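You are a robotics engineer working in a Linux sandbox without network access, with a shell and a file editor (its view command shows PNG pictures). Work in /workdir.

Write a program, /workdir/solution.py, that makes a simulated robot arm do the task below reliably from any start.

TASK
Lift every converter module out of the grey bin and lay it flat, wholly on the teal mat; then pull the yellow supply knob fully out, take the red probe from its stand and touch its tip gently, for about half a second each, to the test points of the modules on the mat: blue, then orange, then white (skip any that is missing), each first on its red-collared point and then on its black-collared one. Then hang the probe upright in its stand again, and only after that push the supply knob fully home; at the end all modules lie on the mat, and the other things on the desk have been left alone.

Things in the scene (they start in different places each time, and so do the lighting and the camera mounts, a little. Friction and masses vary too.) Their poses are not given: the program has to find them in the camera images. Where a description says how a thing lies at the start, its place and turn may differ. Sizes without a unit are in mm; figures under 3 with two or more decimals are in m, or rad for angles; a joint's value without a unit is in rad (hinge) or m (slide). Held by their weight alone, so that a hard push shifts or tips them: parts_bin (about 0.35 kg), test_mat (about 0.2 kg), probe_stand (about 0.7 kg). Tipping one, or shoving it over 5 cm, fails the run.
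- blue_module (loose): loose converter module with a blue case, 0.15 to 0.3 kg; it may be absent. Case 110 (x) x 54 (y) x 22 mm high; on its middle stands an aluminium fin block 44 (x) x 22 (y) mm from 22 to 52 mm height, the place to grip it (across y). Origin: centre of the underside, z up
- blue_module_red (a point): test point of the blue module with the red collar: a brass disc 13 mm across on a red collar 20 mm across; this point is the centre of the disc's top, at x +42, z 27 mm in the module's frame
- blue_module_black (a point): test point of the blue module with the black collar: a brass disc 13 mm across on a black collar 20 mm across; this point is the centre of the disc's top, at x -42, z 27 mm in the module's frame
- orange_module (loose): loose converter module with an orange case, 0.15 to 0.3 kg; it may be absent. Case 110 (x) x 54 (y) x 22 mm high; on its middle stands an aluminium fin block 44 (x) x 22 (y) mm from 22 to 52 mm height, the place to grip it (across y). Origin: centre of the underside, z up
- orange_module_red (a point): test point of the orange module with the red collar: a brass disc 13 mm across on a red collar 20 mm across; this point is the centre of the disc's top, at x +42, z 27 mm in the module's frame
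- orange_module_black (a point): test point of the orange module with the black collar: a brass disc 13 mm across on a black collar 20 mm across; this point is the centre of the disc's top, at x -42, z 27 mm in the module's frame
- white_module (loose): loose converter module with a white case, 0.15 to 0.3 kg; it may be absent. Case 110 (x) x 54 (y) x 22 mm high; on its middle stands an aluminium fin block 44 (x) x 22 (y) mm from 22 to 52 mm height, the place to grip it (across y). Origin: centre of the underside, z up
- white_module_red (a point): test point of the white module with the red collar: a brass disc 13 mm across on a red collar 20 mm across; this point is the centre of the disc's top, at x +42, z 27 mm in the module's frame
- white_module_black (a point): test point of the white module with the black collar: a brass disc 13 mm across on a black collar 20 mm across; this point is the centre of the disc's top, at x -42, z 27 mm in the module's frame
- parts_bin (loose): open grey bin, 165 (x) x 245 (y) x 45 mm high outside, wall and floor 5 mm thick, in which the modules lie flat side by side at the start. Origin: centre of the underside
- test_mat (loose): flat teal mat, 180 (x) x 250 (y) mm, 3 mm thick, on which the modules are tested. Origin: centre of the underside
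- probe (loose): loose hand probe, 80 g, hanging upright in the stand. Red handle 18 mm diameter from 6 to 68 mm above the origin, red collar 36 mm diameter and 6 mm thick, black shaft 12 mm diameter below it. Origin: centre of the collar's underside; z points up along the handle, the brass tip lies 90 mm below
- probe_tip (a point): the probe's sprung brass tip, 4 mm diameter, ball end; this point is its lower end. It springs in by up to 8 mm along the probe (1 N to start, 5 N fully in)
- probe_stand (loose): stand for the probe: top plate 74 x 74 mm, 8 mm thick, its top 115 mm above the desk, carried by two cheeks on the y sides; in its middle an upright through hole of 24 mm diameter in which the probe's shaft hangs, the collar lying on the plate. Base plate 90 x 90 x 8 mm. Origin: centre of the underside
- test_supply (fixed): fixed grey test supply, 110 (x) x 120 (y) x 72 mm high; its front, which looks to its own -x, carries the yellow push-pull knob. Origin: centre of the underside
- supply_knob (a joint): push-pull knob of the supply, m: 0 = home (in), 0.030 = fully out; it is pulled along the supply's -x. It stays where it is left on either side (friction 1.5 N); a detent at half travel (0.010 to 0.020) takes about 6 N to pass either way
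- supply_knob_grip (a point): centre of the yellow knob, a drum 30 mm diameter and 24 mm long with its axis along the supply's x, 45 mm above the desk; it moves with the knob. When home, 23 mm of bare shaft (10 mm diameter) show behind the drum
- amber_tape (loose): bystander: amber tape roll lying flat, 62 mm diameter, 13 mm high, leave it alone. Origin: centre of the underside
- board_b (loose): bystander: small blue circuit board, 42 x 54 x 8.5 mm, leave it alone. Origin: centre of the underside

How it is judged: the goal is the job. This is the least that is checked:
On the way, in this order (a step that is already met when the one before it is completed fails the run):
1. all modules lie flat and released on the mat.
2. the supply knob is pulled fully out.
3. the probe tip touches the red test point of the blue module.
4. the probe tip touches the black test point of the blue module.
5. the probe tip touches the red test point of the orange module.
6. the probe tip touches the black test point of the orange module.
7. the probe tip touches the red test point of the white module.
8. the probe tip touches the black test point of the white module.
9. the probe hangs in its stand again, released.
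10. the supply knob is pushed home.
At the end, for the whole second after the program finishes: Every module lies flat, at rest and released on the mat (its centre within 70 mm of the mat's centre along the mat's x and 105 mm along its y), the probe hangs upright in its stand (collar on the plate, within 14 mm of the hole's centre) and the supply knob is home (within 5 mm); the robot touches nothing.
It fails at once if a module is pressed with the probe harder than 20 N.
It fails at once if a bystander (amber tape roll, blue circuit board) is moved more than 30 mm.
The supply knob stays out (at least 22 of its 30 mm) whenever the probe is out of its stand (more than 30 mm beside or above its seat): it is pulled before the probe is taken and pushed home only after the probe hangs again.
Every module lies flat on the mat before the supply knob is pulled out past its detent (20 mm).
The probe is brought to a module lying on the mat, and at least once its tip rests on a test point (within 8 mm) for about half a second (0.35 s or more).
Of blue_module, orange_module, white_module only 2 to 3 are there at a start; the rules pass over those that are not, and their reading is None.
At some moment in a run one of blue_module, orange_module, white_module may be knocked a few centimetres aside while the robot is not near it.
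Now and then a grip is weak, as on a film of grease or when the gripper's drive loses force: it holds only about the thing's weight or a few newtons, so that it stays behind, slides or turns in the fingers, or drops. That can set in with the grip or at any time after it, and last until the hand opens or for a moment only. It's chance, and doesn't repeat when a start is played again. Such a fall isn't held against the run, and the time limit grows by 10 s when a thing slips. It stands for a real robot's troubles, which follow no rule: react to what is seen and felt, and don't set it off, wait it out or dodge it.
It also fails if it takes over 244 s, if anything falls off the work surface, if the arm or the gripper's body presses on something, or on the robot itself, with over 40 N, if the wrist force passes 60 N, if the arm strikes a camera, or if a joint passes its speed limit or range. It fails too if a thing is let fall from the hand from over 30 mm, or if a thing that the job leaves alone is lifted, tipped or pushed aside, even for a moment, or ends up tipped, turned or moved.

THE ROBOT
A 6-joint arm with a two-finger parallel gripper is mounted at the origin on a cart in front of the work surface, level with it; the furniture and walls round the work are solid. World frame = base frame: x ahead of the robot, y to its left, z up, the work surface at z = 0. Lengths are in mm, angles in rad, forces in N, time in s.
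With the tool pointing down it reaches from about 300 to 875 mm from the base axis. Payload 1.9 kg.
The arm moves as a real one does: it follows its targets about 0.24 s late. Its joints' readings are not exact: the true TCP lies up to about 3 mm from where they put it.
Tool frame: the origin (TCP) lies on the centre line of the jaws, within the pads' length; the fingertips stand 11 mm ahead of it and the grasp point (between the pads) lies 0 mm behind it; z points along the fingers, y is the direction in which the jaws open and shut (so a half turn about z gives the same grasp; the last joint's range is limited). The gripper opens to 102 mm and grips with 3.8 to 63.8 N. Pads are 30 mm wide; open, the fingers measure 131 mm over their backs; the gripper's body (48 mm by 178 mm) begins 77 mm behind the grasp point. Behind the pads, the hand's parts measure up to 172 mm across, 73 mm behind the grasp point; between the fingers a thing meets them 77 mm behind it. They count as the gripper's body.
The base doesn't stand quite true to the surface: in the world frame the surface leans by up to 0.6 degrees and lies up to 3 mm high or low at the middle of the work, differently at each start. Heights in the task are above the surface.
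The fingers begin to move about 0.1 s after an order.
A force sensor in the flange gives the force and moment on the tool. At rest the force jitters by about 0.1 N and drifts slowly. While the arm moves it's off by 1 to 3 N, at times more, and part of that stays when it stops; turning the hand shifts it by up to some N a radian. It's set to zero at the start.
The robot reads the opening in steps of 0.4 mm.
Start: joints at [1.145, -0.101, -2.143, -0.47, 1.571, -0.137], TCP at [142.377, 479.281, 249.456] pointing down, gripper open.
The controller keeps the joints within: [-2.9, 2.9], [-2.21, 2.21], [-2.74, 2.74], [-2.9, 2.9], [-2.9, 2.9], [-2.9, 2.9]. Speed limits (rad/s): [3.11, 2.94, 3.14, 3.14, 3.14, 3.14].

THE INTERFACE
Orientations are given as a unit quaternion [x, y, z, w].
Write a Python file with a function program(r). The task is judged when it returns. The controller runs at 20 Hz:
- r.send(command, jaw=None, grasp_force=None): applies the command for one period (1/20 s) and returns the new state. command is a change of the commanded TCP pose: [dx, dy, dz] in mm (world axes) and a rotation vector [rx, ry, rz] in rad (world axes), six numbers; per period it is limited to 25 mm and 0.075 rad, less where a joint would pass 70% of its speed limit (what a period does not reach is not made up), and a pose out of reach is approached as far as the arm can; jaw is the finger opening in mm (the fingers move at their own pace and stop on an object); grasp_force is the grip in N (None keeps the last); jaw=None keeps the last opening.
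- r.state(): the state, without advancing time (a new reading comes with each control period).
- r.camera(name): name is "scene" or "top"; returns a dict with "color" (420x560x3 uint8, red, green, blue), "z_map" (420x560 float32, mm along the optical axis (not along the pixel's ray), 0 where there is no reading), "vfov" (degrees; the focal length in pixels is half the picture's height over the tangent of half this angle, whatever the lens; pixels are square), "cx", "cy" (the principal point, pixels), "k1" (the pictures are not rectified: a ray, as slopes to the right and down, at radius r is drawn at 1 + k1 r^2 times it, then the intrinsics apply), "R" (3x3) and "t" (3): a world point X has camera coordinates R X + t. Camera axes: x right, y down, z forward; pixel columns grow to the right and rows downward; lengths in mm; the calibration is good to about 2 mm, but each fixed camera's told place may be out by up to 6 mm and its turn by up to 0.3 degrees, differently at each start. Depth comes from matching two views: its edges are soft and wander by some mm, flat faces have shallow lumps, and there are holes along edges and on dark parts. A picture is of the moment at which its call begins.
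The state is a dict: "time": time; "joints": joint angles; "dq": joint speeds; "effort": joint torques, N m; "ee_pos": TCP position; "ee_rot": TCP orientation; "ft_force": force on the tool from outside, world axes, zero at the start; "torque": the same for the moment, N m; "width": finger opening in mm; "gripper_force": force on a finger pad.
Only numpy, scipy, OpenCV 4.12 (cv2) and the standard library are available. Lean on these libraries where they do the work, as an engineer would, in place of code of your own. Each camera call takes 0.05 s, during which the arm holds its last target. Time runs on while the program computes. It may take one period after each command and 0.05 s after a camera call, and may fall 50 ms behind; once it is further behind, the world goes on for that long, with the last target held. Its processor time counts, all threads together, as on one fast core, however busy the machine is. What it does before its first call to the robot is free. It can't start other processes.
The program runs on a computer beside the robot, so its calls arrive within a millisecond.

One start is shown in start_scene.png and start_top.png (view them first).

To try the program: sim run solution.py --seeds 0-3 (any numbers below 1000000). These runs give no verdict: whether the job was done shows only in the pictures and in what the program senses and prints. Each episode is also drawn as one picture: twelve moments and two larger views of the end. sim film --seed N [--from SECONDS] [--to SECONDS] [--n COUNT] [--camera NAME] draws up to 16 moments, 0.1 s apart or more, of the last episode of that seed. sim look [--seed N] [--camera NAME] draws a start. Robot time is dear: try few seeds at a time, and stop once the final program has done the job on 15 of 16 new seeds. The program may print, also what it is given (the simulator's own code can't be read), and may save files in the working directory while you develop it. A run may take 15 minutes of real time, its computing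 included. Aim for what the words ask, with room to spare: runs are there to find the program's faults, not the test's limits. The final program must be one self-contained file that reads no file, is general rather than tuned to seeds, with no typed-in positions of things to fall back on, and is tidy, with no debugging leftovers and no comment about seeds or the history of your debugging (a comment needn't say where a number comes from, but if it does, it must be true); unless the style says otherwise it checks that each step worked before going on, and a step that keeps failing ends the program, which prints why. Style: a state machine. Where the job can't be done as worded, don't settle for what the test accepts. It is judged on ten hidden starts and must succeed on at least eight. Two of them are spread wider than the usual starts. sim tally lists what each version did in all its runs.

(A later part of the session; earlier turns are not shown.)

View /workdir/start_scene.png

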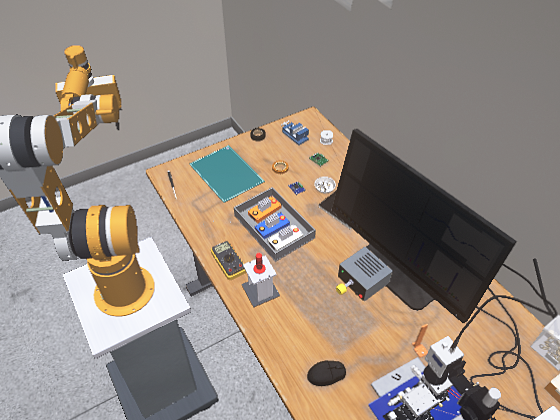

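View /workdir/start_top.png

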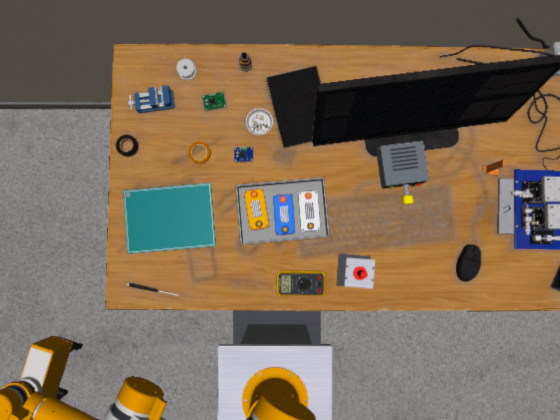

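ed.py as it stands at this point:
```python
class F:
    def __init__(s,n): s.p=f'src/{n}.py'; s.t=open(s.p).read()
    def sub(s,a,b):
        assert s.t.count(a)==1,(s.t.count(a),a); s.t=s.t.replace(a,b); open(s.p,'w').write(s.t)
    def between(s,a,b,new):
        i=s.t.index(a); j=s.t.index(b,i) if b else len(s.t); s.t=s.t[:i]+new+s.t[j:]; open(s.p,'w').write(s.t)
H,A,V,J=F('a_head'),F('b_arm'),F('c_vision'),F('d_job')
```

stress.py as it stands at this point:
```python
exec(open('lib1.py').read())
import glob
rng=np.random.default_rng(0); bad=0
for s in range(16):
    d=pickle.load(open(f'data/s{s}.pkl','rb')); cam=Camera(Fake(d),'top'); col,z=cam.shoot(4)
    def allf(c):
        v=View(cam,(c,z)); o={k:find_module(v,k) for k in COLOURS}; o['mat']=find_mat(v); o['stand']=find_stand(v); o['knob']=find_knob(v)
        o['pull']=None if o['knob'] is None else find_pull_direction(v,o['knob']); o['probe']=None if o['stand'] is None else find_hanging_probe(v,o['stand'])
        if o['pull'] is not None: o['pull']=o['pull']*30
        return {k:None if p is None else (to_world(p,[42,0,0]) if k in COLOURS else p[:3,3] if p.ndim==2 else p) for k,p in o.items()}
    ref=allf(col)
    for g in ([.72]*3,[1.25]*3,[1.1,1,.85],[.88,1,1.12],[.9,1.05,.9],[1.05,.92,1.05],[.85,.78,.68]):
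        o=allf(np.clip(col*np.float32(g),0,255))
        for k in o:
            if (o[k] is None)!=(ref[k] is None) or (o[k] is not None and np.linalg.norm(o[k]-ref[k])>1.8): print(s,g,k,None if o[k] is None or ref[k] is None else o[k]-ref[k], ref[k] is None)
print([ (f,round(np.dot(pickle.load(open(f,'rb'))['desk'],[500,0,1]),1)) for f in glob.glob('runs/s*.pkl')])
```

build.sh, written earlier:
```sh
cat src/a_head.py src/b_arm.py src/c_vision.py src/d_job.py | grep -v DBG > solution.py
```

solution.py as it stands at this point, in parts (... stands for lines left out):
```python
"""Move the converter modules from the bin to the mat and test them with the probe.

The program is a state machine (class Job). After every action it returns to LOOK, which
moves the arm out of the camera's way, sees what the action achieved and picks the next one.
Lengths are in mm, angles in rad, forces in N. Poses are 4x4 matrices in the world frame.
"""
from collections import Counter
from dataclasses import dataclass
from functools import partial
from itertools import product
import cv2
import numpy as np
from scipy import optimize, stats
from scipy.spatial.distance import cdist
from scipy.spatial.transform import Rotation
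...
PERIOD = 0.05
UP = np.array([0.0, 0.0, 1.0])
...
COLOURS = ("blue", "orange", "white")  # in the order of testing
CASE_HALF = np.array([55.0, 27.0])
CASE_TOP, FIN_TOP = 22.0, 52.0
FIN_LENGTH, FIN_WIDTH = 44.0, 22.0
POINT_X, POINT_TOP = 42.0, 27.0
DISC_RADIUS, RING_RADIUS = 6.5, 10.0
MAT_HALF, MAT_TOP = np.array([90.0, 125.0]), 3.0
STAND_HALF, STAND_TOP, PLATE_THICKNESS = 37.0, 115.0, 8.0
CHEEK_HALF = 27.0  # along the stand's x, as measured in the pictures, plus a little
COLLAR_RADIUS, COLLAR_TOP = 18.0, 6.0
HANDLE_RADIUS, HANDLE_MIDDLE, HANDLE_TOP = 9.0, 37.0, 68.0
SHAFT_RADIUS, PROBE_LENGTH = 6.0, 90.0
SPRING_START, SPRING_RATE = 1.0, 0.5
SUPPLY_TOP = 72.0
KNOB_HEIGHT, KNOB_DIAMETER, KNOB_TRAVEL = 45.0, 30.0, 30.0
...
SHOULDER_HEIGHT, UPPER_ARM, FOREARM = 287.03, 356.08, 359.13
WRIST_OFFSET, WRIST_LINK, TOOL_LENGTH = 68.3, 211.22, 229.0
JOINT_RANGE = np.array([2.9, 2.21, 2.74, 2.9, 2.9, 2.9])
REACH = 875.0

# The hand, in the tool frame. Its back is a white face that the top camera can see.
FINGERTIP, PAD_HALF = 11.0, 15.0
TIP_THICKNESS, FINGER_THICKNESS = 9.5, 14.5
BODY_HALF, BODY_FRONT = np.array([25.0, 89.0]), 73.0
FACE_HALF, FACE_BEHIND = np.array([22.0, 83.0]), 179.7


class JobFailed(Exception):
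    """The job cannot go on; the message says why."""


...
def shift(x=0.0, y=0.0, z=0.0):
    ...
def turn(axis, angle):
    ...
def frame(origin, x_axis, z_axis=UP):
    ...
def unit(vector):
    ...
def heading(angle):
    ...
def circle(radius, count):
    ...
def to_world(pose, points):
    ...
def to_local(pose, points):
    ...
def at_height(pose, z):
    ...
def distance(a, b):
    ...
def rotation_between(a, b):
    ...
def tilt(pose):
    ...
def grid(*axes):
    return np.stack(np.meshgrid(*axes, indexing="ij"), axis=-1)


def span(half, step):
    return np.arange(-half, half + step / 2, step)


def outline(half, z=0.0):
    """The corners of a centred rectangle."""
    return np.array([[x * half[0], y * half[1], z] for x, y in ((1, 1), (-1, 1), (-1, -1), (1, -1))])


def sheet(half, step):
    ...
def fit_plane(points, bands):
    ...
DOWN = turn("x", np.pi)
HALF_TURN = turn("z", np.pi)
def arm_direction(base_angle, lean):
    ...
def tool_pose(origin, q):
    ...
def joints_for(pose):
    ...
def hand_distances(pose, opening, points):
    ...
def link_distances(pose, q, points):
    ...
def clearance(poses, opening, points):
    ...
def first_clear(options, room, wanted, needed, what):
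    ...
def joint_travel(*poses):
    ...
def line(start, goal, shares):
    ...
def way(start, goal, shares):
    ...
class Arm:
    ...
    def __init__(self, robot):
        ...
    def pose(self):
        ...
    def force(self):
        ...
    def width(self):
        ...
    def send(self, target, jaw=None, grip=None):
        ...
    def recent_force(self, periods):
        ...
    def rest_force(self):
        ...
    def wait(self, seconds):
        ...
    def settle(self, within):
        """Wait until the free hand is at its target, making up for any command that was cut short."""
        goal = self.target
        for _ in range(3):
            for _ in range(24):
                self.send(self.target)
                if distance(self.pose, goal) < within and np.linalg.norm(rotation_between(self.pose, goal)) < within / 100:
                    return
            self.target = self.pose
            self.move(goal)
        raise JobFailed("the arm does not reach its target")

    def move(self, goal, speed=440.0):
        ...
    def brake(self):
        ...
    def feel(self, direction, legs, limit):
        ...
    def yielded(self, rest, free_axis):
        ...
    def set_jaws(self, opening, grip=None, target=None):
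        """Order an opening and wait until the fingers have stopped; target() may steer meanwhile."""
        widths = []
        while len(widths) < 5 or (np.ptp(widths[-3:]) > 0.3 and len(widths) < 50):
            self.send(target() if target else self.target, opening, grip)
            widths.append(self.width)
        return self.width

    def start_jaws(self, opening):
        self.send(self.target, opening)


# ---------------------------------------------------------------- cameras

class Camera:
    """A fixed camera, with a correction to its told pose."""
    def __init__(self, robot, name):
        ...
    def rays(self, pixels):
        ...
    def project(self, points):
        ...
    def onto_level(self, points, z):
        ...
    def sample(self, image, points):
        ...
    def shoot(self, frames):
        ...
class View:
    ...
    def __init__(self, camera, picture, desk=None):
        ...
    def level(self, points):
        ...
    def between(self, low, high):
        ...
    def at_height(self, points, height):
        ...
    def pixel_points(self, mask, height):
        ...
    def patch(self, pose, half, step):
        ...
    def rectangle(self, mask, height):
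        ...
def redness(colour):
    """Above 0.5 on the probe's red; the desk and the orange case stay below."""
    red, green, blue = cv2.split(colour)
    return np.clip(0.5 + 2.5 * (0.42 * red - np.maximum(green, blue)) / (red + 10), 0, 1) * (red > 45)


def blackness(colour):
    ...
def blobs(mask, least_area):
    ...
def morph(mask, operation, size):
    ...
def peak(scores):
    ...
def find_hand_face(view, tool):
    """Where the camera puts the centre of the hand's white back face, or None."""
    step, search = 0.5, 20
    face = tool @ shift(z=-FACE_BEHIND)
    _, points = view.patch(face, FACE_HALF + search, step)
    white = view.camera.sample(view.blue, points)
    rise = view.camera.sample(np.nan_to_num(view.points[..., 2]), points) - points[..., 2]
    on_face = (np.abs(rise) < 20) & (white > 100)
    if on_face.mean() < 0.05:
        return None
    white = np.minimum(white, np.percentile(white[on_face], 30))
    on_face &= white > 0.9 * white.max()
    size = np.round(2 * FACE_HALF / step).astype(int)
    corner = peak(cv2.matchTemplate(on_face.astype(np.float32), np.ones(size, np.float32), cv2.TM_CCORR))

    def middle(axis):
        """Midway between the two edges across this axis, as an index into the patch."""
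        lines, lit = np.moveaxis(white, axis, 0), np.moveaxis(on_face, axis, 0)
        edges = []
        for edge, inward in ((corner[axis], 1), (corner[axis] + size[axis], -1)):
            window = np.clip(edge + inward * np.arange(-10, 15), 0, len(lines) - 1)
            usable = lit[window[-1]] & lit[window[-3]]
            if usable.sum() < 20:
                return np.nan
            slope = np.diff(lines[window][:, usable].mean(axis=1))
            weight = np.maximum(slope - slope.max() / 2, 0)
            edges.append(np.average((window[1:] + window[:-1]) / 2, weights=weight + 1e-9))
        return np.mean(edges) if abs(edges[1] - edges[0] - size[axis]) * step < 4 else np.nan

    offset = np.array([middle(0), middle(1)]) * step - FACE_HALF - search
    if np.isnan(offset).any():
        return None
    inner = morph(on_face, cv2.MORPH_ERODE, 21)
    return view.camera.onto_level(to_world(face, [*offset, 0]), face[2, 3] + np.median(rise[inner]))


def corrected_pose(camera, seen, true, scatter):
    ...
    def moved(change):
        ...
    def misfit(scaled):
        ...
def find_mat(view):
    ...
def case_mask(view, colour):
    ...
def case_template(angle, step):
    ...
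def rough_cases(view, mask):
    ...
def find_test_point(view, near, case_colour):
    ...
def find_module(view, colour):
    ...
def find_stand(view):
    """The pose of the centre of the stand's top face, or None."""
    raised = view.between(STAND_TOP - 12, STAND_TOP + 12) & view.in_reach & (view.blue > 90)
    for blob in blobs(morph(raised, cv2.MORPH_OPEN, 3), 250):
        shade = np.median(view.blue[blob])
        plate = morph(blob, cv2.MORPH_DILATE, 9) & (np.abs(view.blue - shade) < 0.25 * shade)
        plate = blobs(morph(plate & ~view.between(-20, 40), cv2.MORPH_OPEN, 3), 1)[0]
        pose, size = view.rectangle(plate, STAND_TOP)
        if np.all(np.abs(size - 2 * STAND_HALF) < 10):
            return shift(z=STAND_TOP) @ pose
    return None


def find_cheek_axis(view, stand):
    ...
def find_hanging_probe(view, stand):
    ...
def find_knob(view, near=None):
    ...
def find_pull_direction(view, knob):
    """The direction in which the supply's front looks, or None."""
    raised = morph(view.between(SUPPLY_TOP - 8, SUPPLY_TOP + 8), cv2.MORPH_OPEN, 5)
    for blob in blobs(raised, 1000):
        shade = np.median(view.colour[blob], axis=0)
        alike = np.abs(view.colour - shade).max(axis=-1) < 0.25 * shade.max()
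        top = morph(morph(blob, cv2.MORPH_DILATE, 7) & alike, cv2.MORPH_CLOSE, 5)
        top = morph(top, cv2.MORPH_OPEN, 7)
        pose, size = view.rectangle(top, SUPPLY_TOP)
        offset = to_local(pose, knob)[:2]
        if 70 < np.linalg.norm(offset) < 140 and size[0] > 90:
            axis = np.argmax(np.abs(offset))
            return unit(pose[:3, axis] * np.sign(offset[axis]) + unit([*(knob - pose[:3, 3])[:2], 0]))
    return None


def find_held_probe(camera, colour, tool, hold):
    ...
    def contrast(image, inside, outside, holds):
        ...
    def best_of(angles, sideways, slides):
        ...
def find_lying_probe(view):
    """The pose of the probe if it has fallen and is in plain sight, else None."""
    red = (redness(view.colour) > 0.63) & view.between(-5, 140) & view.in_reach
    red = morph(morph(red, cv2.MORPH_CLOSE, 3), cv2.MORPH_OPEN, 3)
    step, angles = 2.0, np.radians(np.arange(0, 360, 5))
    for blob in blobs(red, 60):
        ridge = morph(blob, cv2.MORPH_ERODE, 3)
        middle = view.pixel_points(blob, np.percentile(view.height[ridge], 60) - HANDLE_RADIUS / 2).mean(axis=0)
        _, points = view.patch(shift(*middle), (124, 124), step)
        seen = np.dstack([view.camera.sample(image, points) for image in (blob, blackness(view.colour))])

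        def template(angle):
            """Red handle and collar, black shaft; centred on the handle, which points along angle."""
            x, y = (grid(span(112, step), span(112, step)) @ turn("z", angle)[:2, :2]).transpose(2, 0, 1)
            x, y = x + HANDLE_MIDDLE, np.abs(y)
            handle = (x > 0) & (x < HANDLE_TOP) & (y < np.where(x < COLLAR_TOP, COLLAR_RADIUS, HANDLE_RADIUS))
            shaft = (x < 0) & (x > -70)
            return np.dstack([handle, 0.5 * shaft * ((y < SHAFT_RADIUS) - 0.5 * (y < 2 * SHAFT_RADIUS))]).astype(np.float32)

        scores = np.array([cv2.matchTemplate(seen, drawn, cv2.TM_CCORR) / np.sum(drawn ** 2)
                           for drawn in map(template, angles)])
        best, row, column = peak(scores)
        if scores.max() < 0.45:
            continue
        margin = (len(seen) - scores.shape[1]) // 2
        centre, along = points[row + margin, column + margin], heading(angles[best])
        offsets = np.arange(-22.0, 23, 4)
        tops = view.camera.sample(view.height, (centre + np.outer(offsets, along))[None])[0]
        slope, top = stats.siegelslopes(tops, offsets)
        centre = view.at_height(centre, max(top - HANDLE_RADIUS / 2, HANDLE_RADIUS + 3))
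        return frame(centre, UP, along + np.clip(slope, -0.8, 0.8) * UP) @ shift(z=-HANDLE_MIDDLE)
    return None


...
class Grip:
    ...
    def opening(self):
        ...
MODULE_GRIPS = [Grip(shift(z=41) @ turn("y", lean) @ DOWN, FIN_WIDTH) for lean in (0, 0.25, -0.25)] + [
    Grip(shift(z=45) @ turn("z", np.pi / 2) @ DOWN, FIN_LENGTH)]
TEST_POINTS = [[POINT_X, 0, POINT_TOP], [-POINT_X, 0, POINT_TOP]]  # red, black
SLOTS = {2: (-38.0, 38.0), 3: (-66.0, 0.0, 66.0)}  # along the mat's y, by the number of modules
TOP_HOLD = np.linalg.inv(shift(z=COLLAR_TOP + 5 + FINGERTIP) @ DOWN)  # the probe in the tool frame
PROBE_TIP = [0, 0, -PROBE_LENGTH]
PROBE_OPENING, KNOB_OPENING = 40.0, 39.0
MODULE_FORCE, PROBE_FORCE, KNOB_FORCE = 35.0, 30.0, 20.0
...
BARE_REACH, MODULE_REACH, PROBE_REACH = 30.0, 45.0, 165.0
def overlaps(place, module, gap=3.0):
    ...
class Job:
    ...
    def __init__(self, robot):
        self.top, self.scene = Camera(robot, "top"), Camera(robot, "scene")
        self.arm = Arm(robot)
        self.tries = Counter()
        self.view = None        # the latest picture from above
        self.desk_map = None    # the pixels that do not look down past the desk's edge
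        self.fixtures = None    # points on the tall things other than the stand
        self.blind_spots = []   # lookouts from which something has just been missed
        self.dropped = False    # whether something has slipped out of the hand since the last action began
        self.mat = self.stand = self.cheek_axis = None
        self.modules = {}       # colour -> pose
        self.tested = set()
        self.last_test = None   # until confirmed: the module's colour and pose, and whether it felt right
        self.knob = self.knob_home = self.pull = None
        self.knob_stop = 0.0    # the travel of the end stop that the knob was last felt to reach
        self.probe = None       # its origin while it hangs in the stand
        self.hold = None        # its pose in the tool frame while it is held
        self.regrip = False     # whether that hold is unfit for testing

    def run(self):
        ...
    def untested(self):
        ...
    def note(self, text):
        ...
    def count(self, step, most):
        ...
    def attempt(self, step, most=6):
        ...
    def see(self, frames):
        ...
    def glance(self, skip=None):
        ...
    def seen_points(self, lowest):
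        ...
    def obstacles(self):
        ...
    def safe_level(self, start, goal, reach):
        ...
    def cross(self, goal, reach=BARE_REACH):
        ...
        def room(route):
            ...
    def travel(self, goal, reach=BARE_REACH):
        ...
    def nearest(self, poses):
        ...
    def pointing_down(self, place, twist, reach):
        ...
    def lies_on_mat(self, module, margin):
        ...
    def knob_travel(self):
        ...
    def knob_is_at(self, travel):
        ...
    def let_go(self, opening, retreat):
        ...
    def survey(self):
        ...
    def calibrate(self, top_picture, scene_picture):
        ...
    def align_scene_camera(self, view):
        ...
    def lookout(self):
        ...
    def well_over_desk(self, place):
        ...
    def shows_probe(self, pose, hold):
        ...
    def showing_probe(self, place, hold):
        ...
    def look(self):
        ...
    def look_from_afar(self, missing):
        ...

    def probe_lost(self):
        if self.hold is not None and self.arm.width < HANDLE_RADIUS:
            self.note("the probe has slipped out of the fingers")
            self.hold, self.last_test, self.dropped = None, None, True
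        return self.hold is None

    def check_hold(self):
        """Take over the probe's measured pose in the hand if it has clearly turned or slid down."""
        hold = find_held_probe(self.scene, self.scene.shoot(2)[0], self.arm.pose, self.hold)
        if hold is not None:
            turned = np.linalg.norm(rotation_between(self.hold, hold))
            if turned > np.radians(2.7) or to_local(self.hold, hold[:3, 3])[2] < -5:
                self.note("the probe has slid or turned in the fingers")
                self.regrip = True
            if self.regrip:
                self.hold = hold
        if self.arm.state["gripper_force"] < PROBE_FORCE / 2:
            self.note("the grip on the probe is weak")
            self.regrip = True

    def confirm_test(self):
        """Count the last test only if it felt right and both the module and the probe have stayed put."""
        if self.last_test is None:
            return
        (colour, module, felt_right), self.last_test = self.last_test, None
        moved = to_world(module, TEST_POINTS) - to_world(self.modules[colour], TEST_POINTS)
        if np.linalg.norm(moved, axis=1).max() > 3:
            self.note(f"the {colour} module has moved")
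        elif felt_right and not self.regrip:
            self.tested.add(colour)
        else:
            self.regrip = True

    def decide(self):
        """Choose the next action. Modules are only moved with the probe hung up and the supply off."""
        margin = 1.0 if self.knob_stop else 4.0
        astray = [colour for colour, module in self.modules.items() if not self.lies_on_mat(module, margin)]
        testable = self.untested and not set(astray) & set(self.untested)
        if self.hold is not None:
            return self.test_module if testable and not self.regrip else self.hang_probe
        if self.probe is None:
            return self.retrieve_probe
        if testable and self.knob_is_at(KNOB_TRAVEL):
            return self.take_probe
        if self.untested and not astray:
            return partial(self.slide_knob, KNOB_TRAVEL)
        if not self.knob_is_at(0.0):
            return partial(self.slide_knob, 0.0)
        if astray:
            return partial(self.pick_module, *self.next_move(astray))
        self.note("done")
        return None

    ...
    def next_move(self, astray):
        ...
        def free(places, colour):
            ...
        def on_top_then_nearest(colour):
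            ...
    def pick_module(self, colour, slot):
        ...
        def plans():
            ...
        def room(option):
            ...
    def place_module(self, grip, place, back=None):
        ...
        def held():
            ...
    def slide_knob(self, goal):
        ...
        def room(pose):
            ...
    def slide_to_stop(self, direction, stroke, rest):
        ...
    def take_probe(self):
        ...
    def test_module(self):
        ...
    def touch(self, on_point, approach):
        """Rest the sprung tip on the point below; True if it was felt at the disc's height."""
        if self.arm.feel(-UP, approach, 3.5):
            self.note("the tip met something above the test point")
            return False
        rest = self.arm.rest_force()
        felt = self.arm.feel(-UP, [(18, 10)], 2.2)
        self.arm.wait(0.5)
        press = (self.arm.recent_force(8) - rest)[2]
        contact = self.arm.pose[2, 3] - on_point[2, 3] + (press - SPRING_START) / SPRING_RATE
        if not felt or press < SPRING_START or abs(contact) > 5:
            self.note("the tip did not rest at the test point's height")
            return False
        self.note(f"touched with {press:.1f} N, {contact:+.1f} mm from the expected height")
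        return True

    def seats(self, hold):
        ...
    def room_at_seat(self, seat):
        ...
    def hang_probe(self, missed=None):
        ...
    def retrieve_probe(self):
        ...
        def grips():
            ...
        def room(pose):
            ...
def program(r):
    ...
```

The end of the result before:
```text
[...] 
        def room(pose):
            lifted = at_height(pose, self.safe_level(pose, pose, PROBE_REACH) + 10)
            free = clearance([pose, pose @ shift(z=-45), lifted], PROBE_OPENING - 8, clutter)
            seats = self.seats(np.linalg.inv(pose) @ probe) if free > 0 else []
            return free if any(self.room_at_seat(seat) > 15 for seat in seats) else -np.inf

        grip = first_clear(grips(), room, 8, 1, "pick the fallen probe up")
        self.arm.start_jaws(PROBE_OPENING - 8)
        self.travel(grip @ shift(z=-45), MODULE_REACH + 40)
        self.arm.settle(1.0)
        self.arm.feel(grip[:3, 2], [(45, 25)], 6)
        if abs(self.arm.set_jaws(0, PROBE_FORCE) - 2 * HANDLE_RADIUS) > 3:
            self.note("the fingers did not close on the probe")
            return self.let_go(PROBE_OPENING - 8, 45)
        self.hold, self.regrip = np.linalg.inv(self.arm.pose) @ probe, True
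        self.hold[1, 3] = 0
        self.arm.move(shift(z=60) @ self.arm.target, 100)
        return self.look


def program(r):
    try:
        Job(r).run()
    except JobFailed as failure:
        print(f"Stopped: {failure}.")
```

```bash
cd /workdir; python3 - <<'E'
from ed import *
J.between("    def check_hold(self):","    def confirm_test",'''    def check_hold(self):
        """Take over the probe's measured pose in the hand if it has clearly turned or slid down."""
        hold = find_held_probe(self.scene, self.scene.shoot(2)[0], self.arm.pose, self.hold)
        if hold is not None:
            turned = np.linalg.norm(rotation_between(self.hold, hold)) / np.radians(3)
            slid = -to_local(self.hold, hold[:3, 3])[2] / 5
            if not self.regrip and max(turned, slid) > self.hold_allowance:
                self.note("the probe has slid or turned in the fingers")
                self.regrip = True
                if max(turned, slid) < 1.5:
                    # So small a reading, if it comes back after a fresh grip, is the camera's error.
                    self.hold_allowance = max(turned, slid) + 0.15
            if self.regrip:
                self.hold = hold
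        if self.arm.state["gripper_force"] < PROBE_FORCE / 2:
            self.note("the grip on the probe is weak")
            self.regrip = True

''')
J.sub("        self.regrip = False     # whether that hold is unfit for testing\n","        self.regrip = False     # whether that hold is unfit for testing\n        self.hold_allowance = 1.0  # how far it may seem to be off, in units of 3 degrees or 5 mm\n")
J.between("        felt = self.arm.feel(-UP, [(18, 10)], 2.2)","        contact =",'''        for _ in range(3):  # a blip of the force sensor can stop the tip short
            felt = self.arm.feel(-UP, [(18, 10)], 2.2)
            self.arm.wait(0.4)
            press = (self.arm.recent_force(6) - rest)[2]
            if not felt or press > 1.3 * SPRING_START:
                break
''')
J.sub("        margin = 1.0 if self.knob_stop else 4.0\n","        margin = 1.0 if self.knob_stop else 4.0  # wider beforehand, so that noise does not undo a pull\n")
H.sub("it returns to LOOK, which","it returns to look(), which")
H.sub("FACE_HALF, FACE_BEHIND = np","FACE_HALF, FACE_BEHIND = np")
V.sub("Above 0.5 on the probe's red; the desk and the orange case stay below.","From 0 to 1: high on the probe's red, low on the desk and the orange case.")
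V.sub("""            return np.dstack([handle, 0.5 * shaft * ((y < SHAFT_RADIUS) - 0.5 * (y < 2 * SHAFT_RADIUS))]).astype(np.float32)
""","""            ridge = shaft * ((y < SHAFT_RADIUS) - 0.5 * (y < 2 * SHAFT_RADIUS))
            return np.dstack([handle, ridge / 2]).astype(np.float32)
""")
V.sub("        ridge = morph(blob, cv2.MORPH_ERODE, 3)\n        middle = view.pixel_points(blob, np.percentile(view.height[ridge], 60)","        core = morph(blob, cv2.MORPH_ERODE, 3)\n        middle = view.pixel_points(blob, np.percentile(view.height[core], 60)")
V.sub("""        plate = blobs(morph(plate & ~view.between(-20, 40), cv2.MORPH_OPEN, 3), 1)[0]
        pose, size = view.rectangle(plate, STAND_TOP)
        DBG.append(('stand', *size, shade))
        if np.all(np.abs(size - 2 * STAND_HALF) < 10):
            return shift(z=STAND_TOP) @ pose
""","""        for part in blobs(morph(plate & ~view.between(-20, 40), cv2.MORPH_OPEN, 3), 100):
            pose, size = view.rectangle(part, STAND_TOP)
            if np.all(np.abs(size - 2 * STAND_HALF) < 10):
                return shift(z=STAND_TOP) @ pose
""")
V.sub("        top = morph(top, cv2.MORPH_OPEN, 7)\n","        top = morph(top, cv2.MORPH_OPEN, 7)\n        if not top.any():\n            continue\n")
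V.sub("    return view.camera.onto_level(to_world(face, [*offset, 0])","    if not inner.any():\n        return None\n    return view.camera.onto_level(to_world(face, [*offset, 0])")
A.sub("""                if distance(self.pose, goal) < within and np.linalg.norm(rotation_between(self.pose, goal)) < within / 100:
""","""                if max(distance(self.pose, goal), 100 * np.linalg.norm(rotation_between(self.pose, goal))) < within:
""")
A.sub('''    def start_jaws(self, opening):
''','''    def start_jaws(self, opening):
        """Order an opening without waiting for it."""
''')
H.sub('''def outline(half, z=0.0):''','''def outline(half, z=0.0):''')
E
sh build.sh; python3 -m pyflakes solution.py; awk 'length>120{print FNR": "length}' solution.py; python3 stress.py | head -n -1; sim run solution.py --seeds 47,28
```

```text
6 [1.1, 1, 0.85] mat [ 0.03 -2.14  0.  ] False
9 [1.1, 1, 0.85] mat [ 0.13 -1.9   0.01] False
9 [0.85, 0.78, 0.68] mat [-0.09 -1.8   0.01] False
14 [1.05, 0.92, 1.05] knob [-0.33 -2.71  0.01] False
15 [1.1, 1, 0.85] mat [0.56 2.55 0.03] False
seed 47: ran (148.08 s, 1.23 s of it while the program computed)
  peaks (forces smoothed over 0.04 s; joint_speed as a share of its limit): {'wrist_N': 20.19, 'joint_speed': 0.45}
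  printed:
       0.1 s  survey the desk
       0.1 s  calibrate the cameras
      10.2 s  move the orange module to the mat
      22.6 s  move the white module to the mat
      34.8 s  move the blue module to the mat
      47.1 s  pull the knob out
      52.2 s  a module is no longer wholly on the mat
      55.6 s  move the blue module to the mat
      60.8 s  the module has slipped out of the fingers
      63.1 s  move the blue module to the mat
      73.3 s  pull the knob out
      84.0 s  take the probe
      91.3 s  test the blue module
      96.8 s  touched with 2.5 N, +1.6 mm from the expected height
     101.0 s  touched with 2.7 N, +1.1 mm from the expected height
     102.9 s  test the orange module
     108.4 s  touched with 2.8 N, -0.4 mm from the expected height
     112.7 s  touched with 3.3 N, +1.2 mm from the expected height
     114.4 s  test the white module
     119.9 s  touched with 2.3 N, -0.8 mm from the expected height
     124.2 s  touched with 2.8 N, -0.2 mm from the expected height
     126.0 s  hang the probe in its stand
     135.5 s  push the knob home
     146.5 s  done
seed 28: ran (107.02 s, 0.82 s of it while the program computed)
  peaks (forces smoothed over 0.04 s; joint_speed as a share of its limit): {'wrist_N': 23.1, 'joint_speed': 0.47}
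  printed:
       0.1 s  survey the desk
       0.1 s  calibrate the cameras
       9.9 s  move the orange module to the mat
      21.3 s  move the blue module to the mat
      32.7 s  move the orange module to the mat
      42.6 s  pull the knob out
      52.7 s  take the probe
      60.2 s  test the blue module
      67.2 s  touched with 3.1 N, +0.2 mm from the expected height
      71.5 s  touched with 3.3 N, +1.1 mm from the expected height
      73.4 s  test the orange module
      79.2 s  touched with 3.0 N, +1.0 mm from the expected height
      83.5 s  touched with 2.6 N, -0.2 mm from the expected height
      85.6 s  hang the probe in its stand
      95.9 s  push the knob home
     105.5 s  done
seed 28 drawn, picture: /workdir/pics/film_92_28.png
seed 47 drawn, picture: /workdir/pics/film_92_47.png
2 run
```

View /workdir/pics/film_92_47.png

```bash
cd /workdir; cat > val.sh <<'E'
sim run solution.py --seeds $1 > v.log; cat v.log >> val.log
python3 - <<'P'
import re
for b in re.split(r'(?m)^(?=seed \d+:)',open('v.log').read()):
    if not b.strip(): continue
    L=b.splitlines(); print(L[0],re.search(r'\{.*\}',b)[0])
    print('   touches',re.findall(r'with ([\d.]+) N, ([-+.\d]+)',b))
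    print('   ',' | '.join(re.sub(r'\s+',' ',l).strip().replace(' module to the mat','').replace('the ','') for l in L[5:] if 'touched' not in l and 'drawn' not in l))
P
grep drawn v.log
E
sh val.sh 100-103
```

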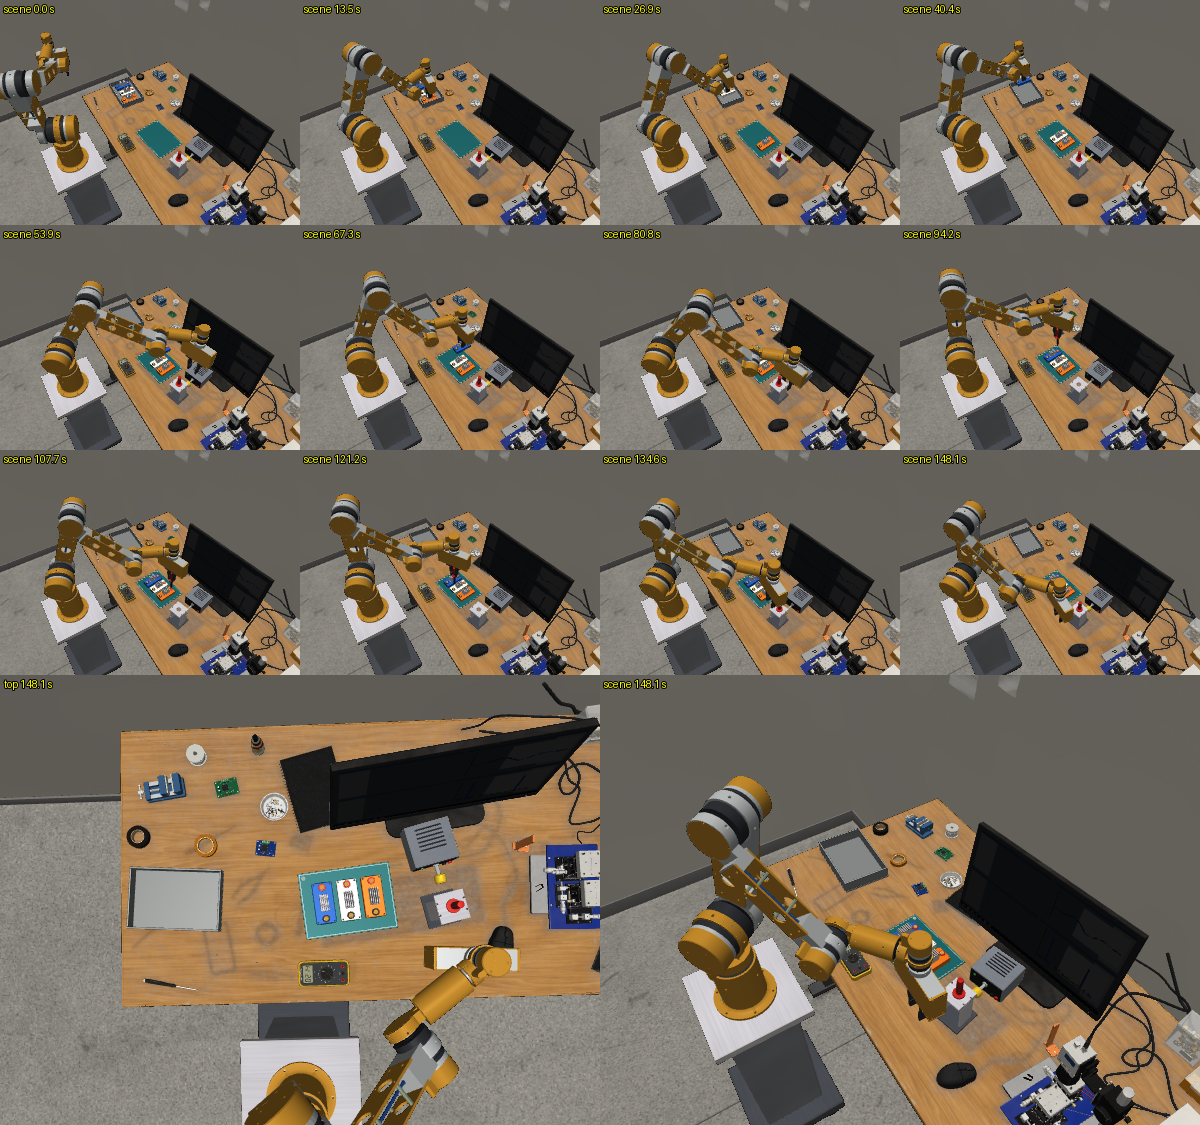

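```text
seed 100: ran (94.08 s, 0.93 s of it while the program computed) {'wrist_N': 20.03, 'joint_speed': 0.39}
   touches [('2.5', '+0.5'), ('2.0', '-1.3'), ('2.3', '-0.3'), ('2.0', '+0.6')]
    9.4 s move orange | 22.0 s move blue | 33.6 s pull knob out | 42.5 s take probe | 50.1 s test blue module | 61.8 s test orange module | 73.1 s hang probe in its stand | 82.4 s push knob home | 92.5 s done
seed 101: ran (109.0 s, 0.9 s of it while the program computed) {'wrist_N': 22.88, 'joint_speed': 0.35}
   touches [('2.5', '-0.4'), ('2.7', '+0.3'), ('3.0', '+0.6'), ('2.5', '-1.8')]
    10.3 s move orange | 22.0 s move white | 33.5 s move orange | 43.4 s pull knob out | 53.9 s take probe | 61.4 s test orange module | 75.0 s test white module | 87.4 s hang probe in its stand | 97.7 s push knob home | 107.4 s done
seed 102: ran (124.51 s, 1.16 s of it while the program computed) {'wrist_N': 26.17, 'joint_speed': 0.4}
   touches [('3.1', '+0.7'), ('2.7', '-1.5'), ('2.7', '-0.1'), ('3.6', '+1.3'), ('2.7', '-0.5'), ('2.4', '-1.0')]
    10.0 s move orange | 14.7 s module has slipped out of fingers | 16.9 s move orange | 28.1 s move blue | 38.9 s move white | 50.3 s pull knob out | 60.3 s take probe | 67.8 s test blue module | 79.6 s test orange module | 91.0 s test white module | 103.0 s hang probe in its stand | 112.7 s push knob home | 122.9 s done
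seed 103: ran (123.12 s, 1.07 s of it while the program computed) {'wrist_N': 19.04, 'joint_speed': 0.43}
   touches [('2.7', '-0.0'), ('2.4', '-0.7'), ('3.1', '-0.6'), ('2.7', '-0.9'), ('3.3', '+0.2'), ('2.2', '-1.5')]
    10.0 s move blue | 21.2 s move white | 32.9 s move orange | 44.8 s pull knob out | 56.0 s take probe | 63.0 s test blue module | 76.2 s test orange module | 88.3 s test white module | 100.6 s hang probe in its stand | 110.6 s push knob home | 121.6 s done | 4 run
seed 100 drawn, picture: /workdir/pics/film_96_100.png
seed 101 drawn, picture: /workdir/pics/film_96_101.png
seed 102 drawn, picture: /workdir/pics/film_96_102.png
seed 103 drawn, picture: /workdir/pics/film_96_103.png
```

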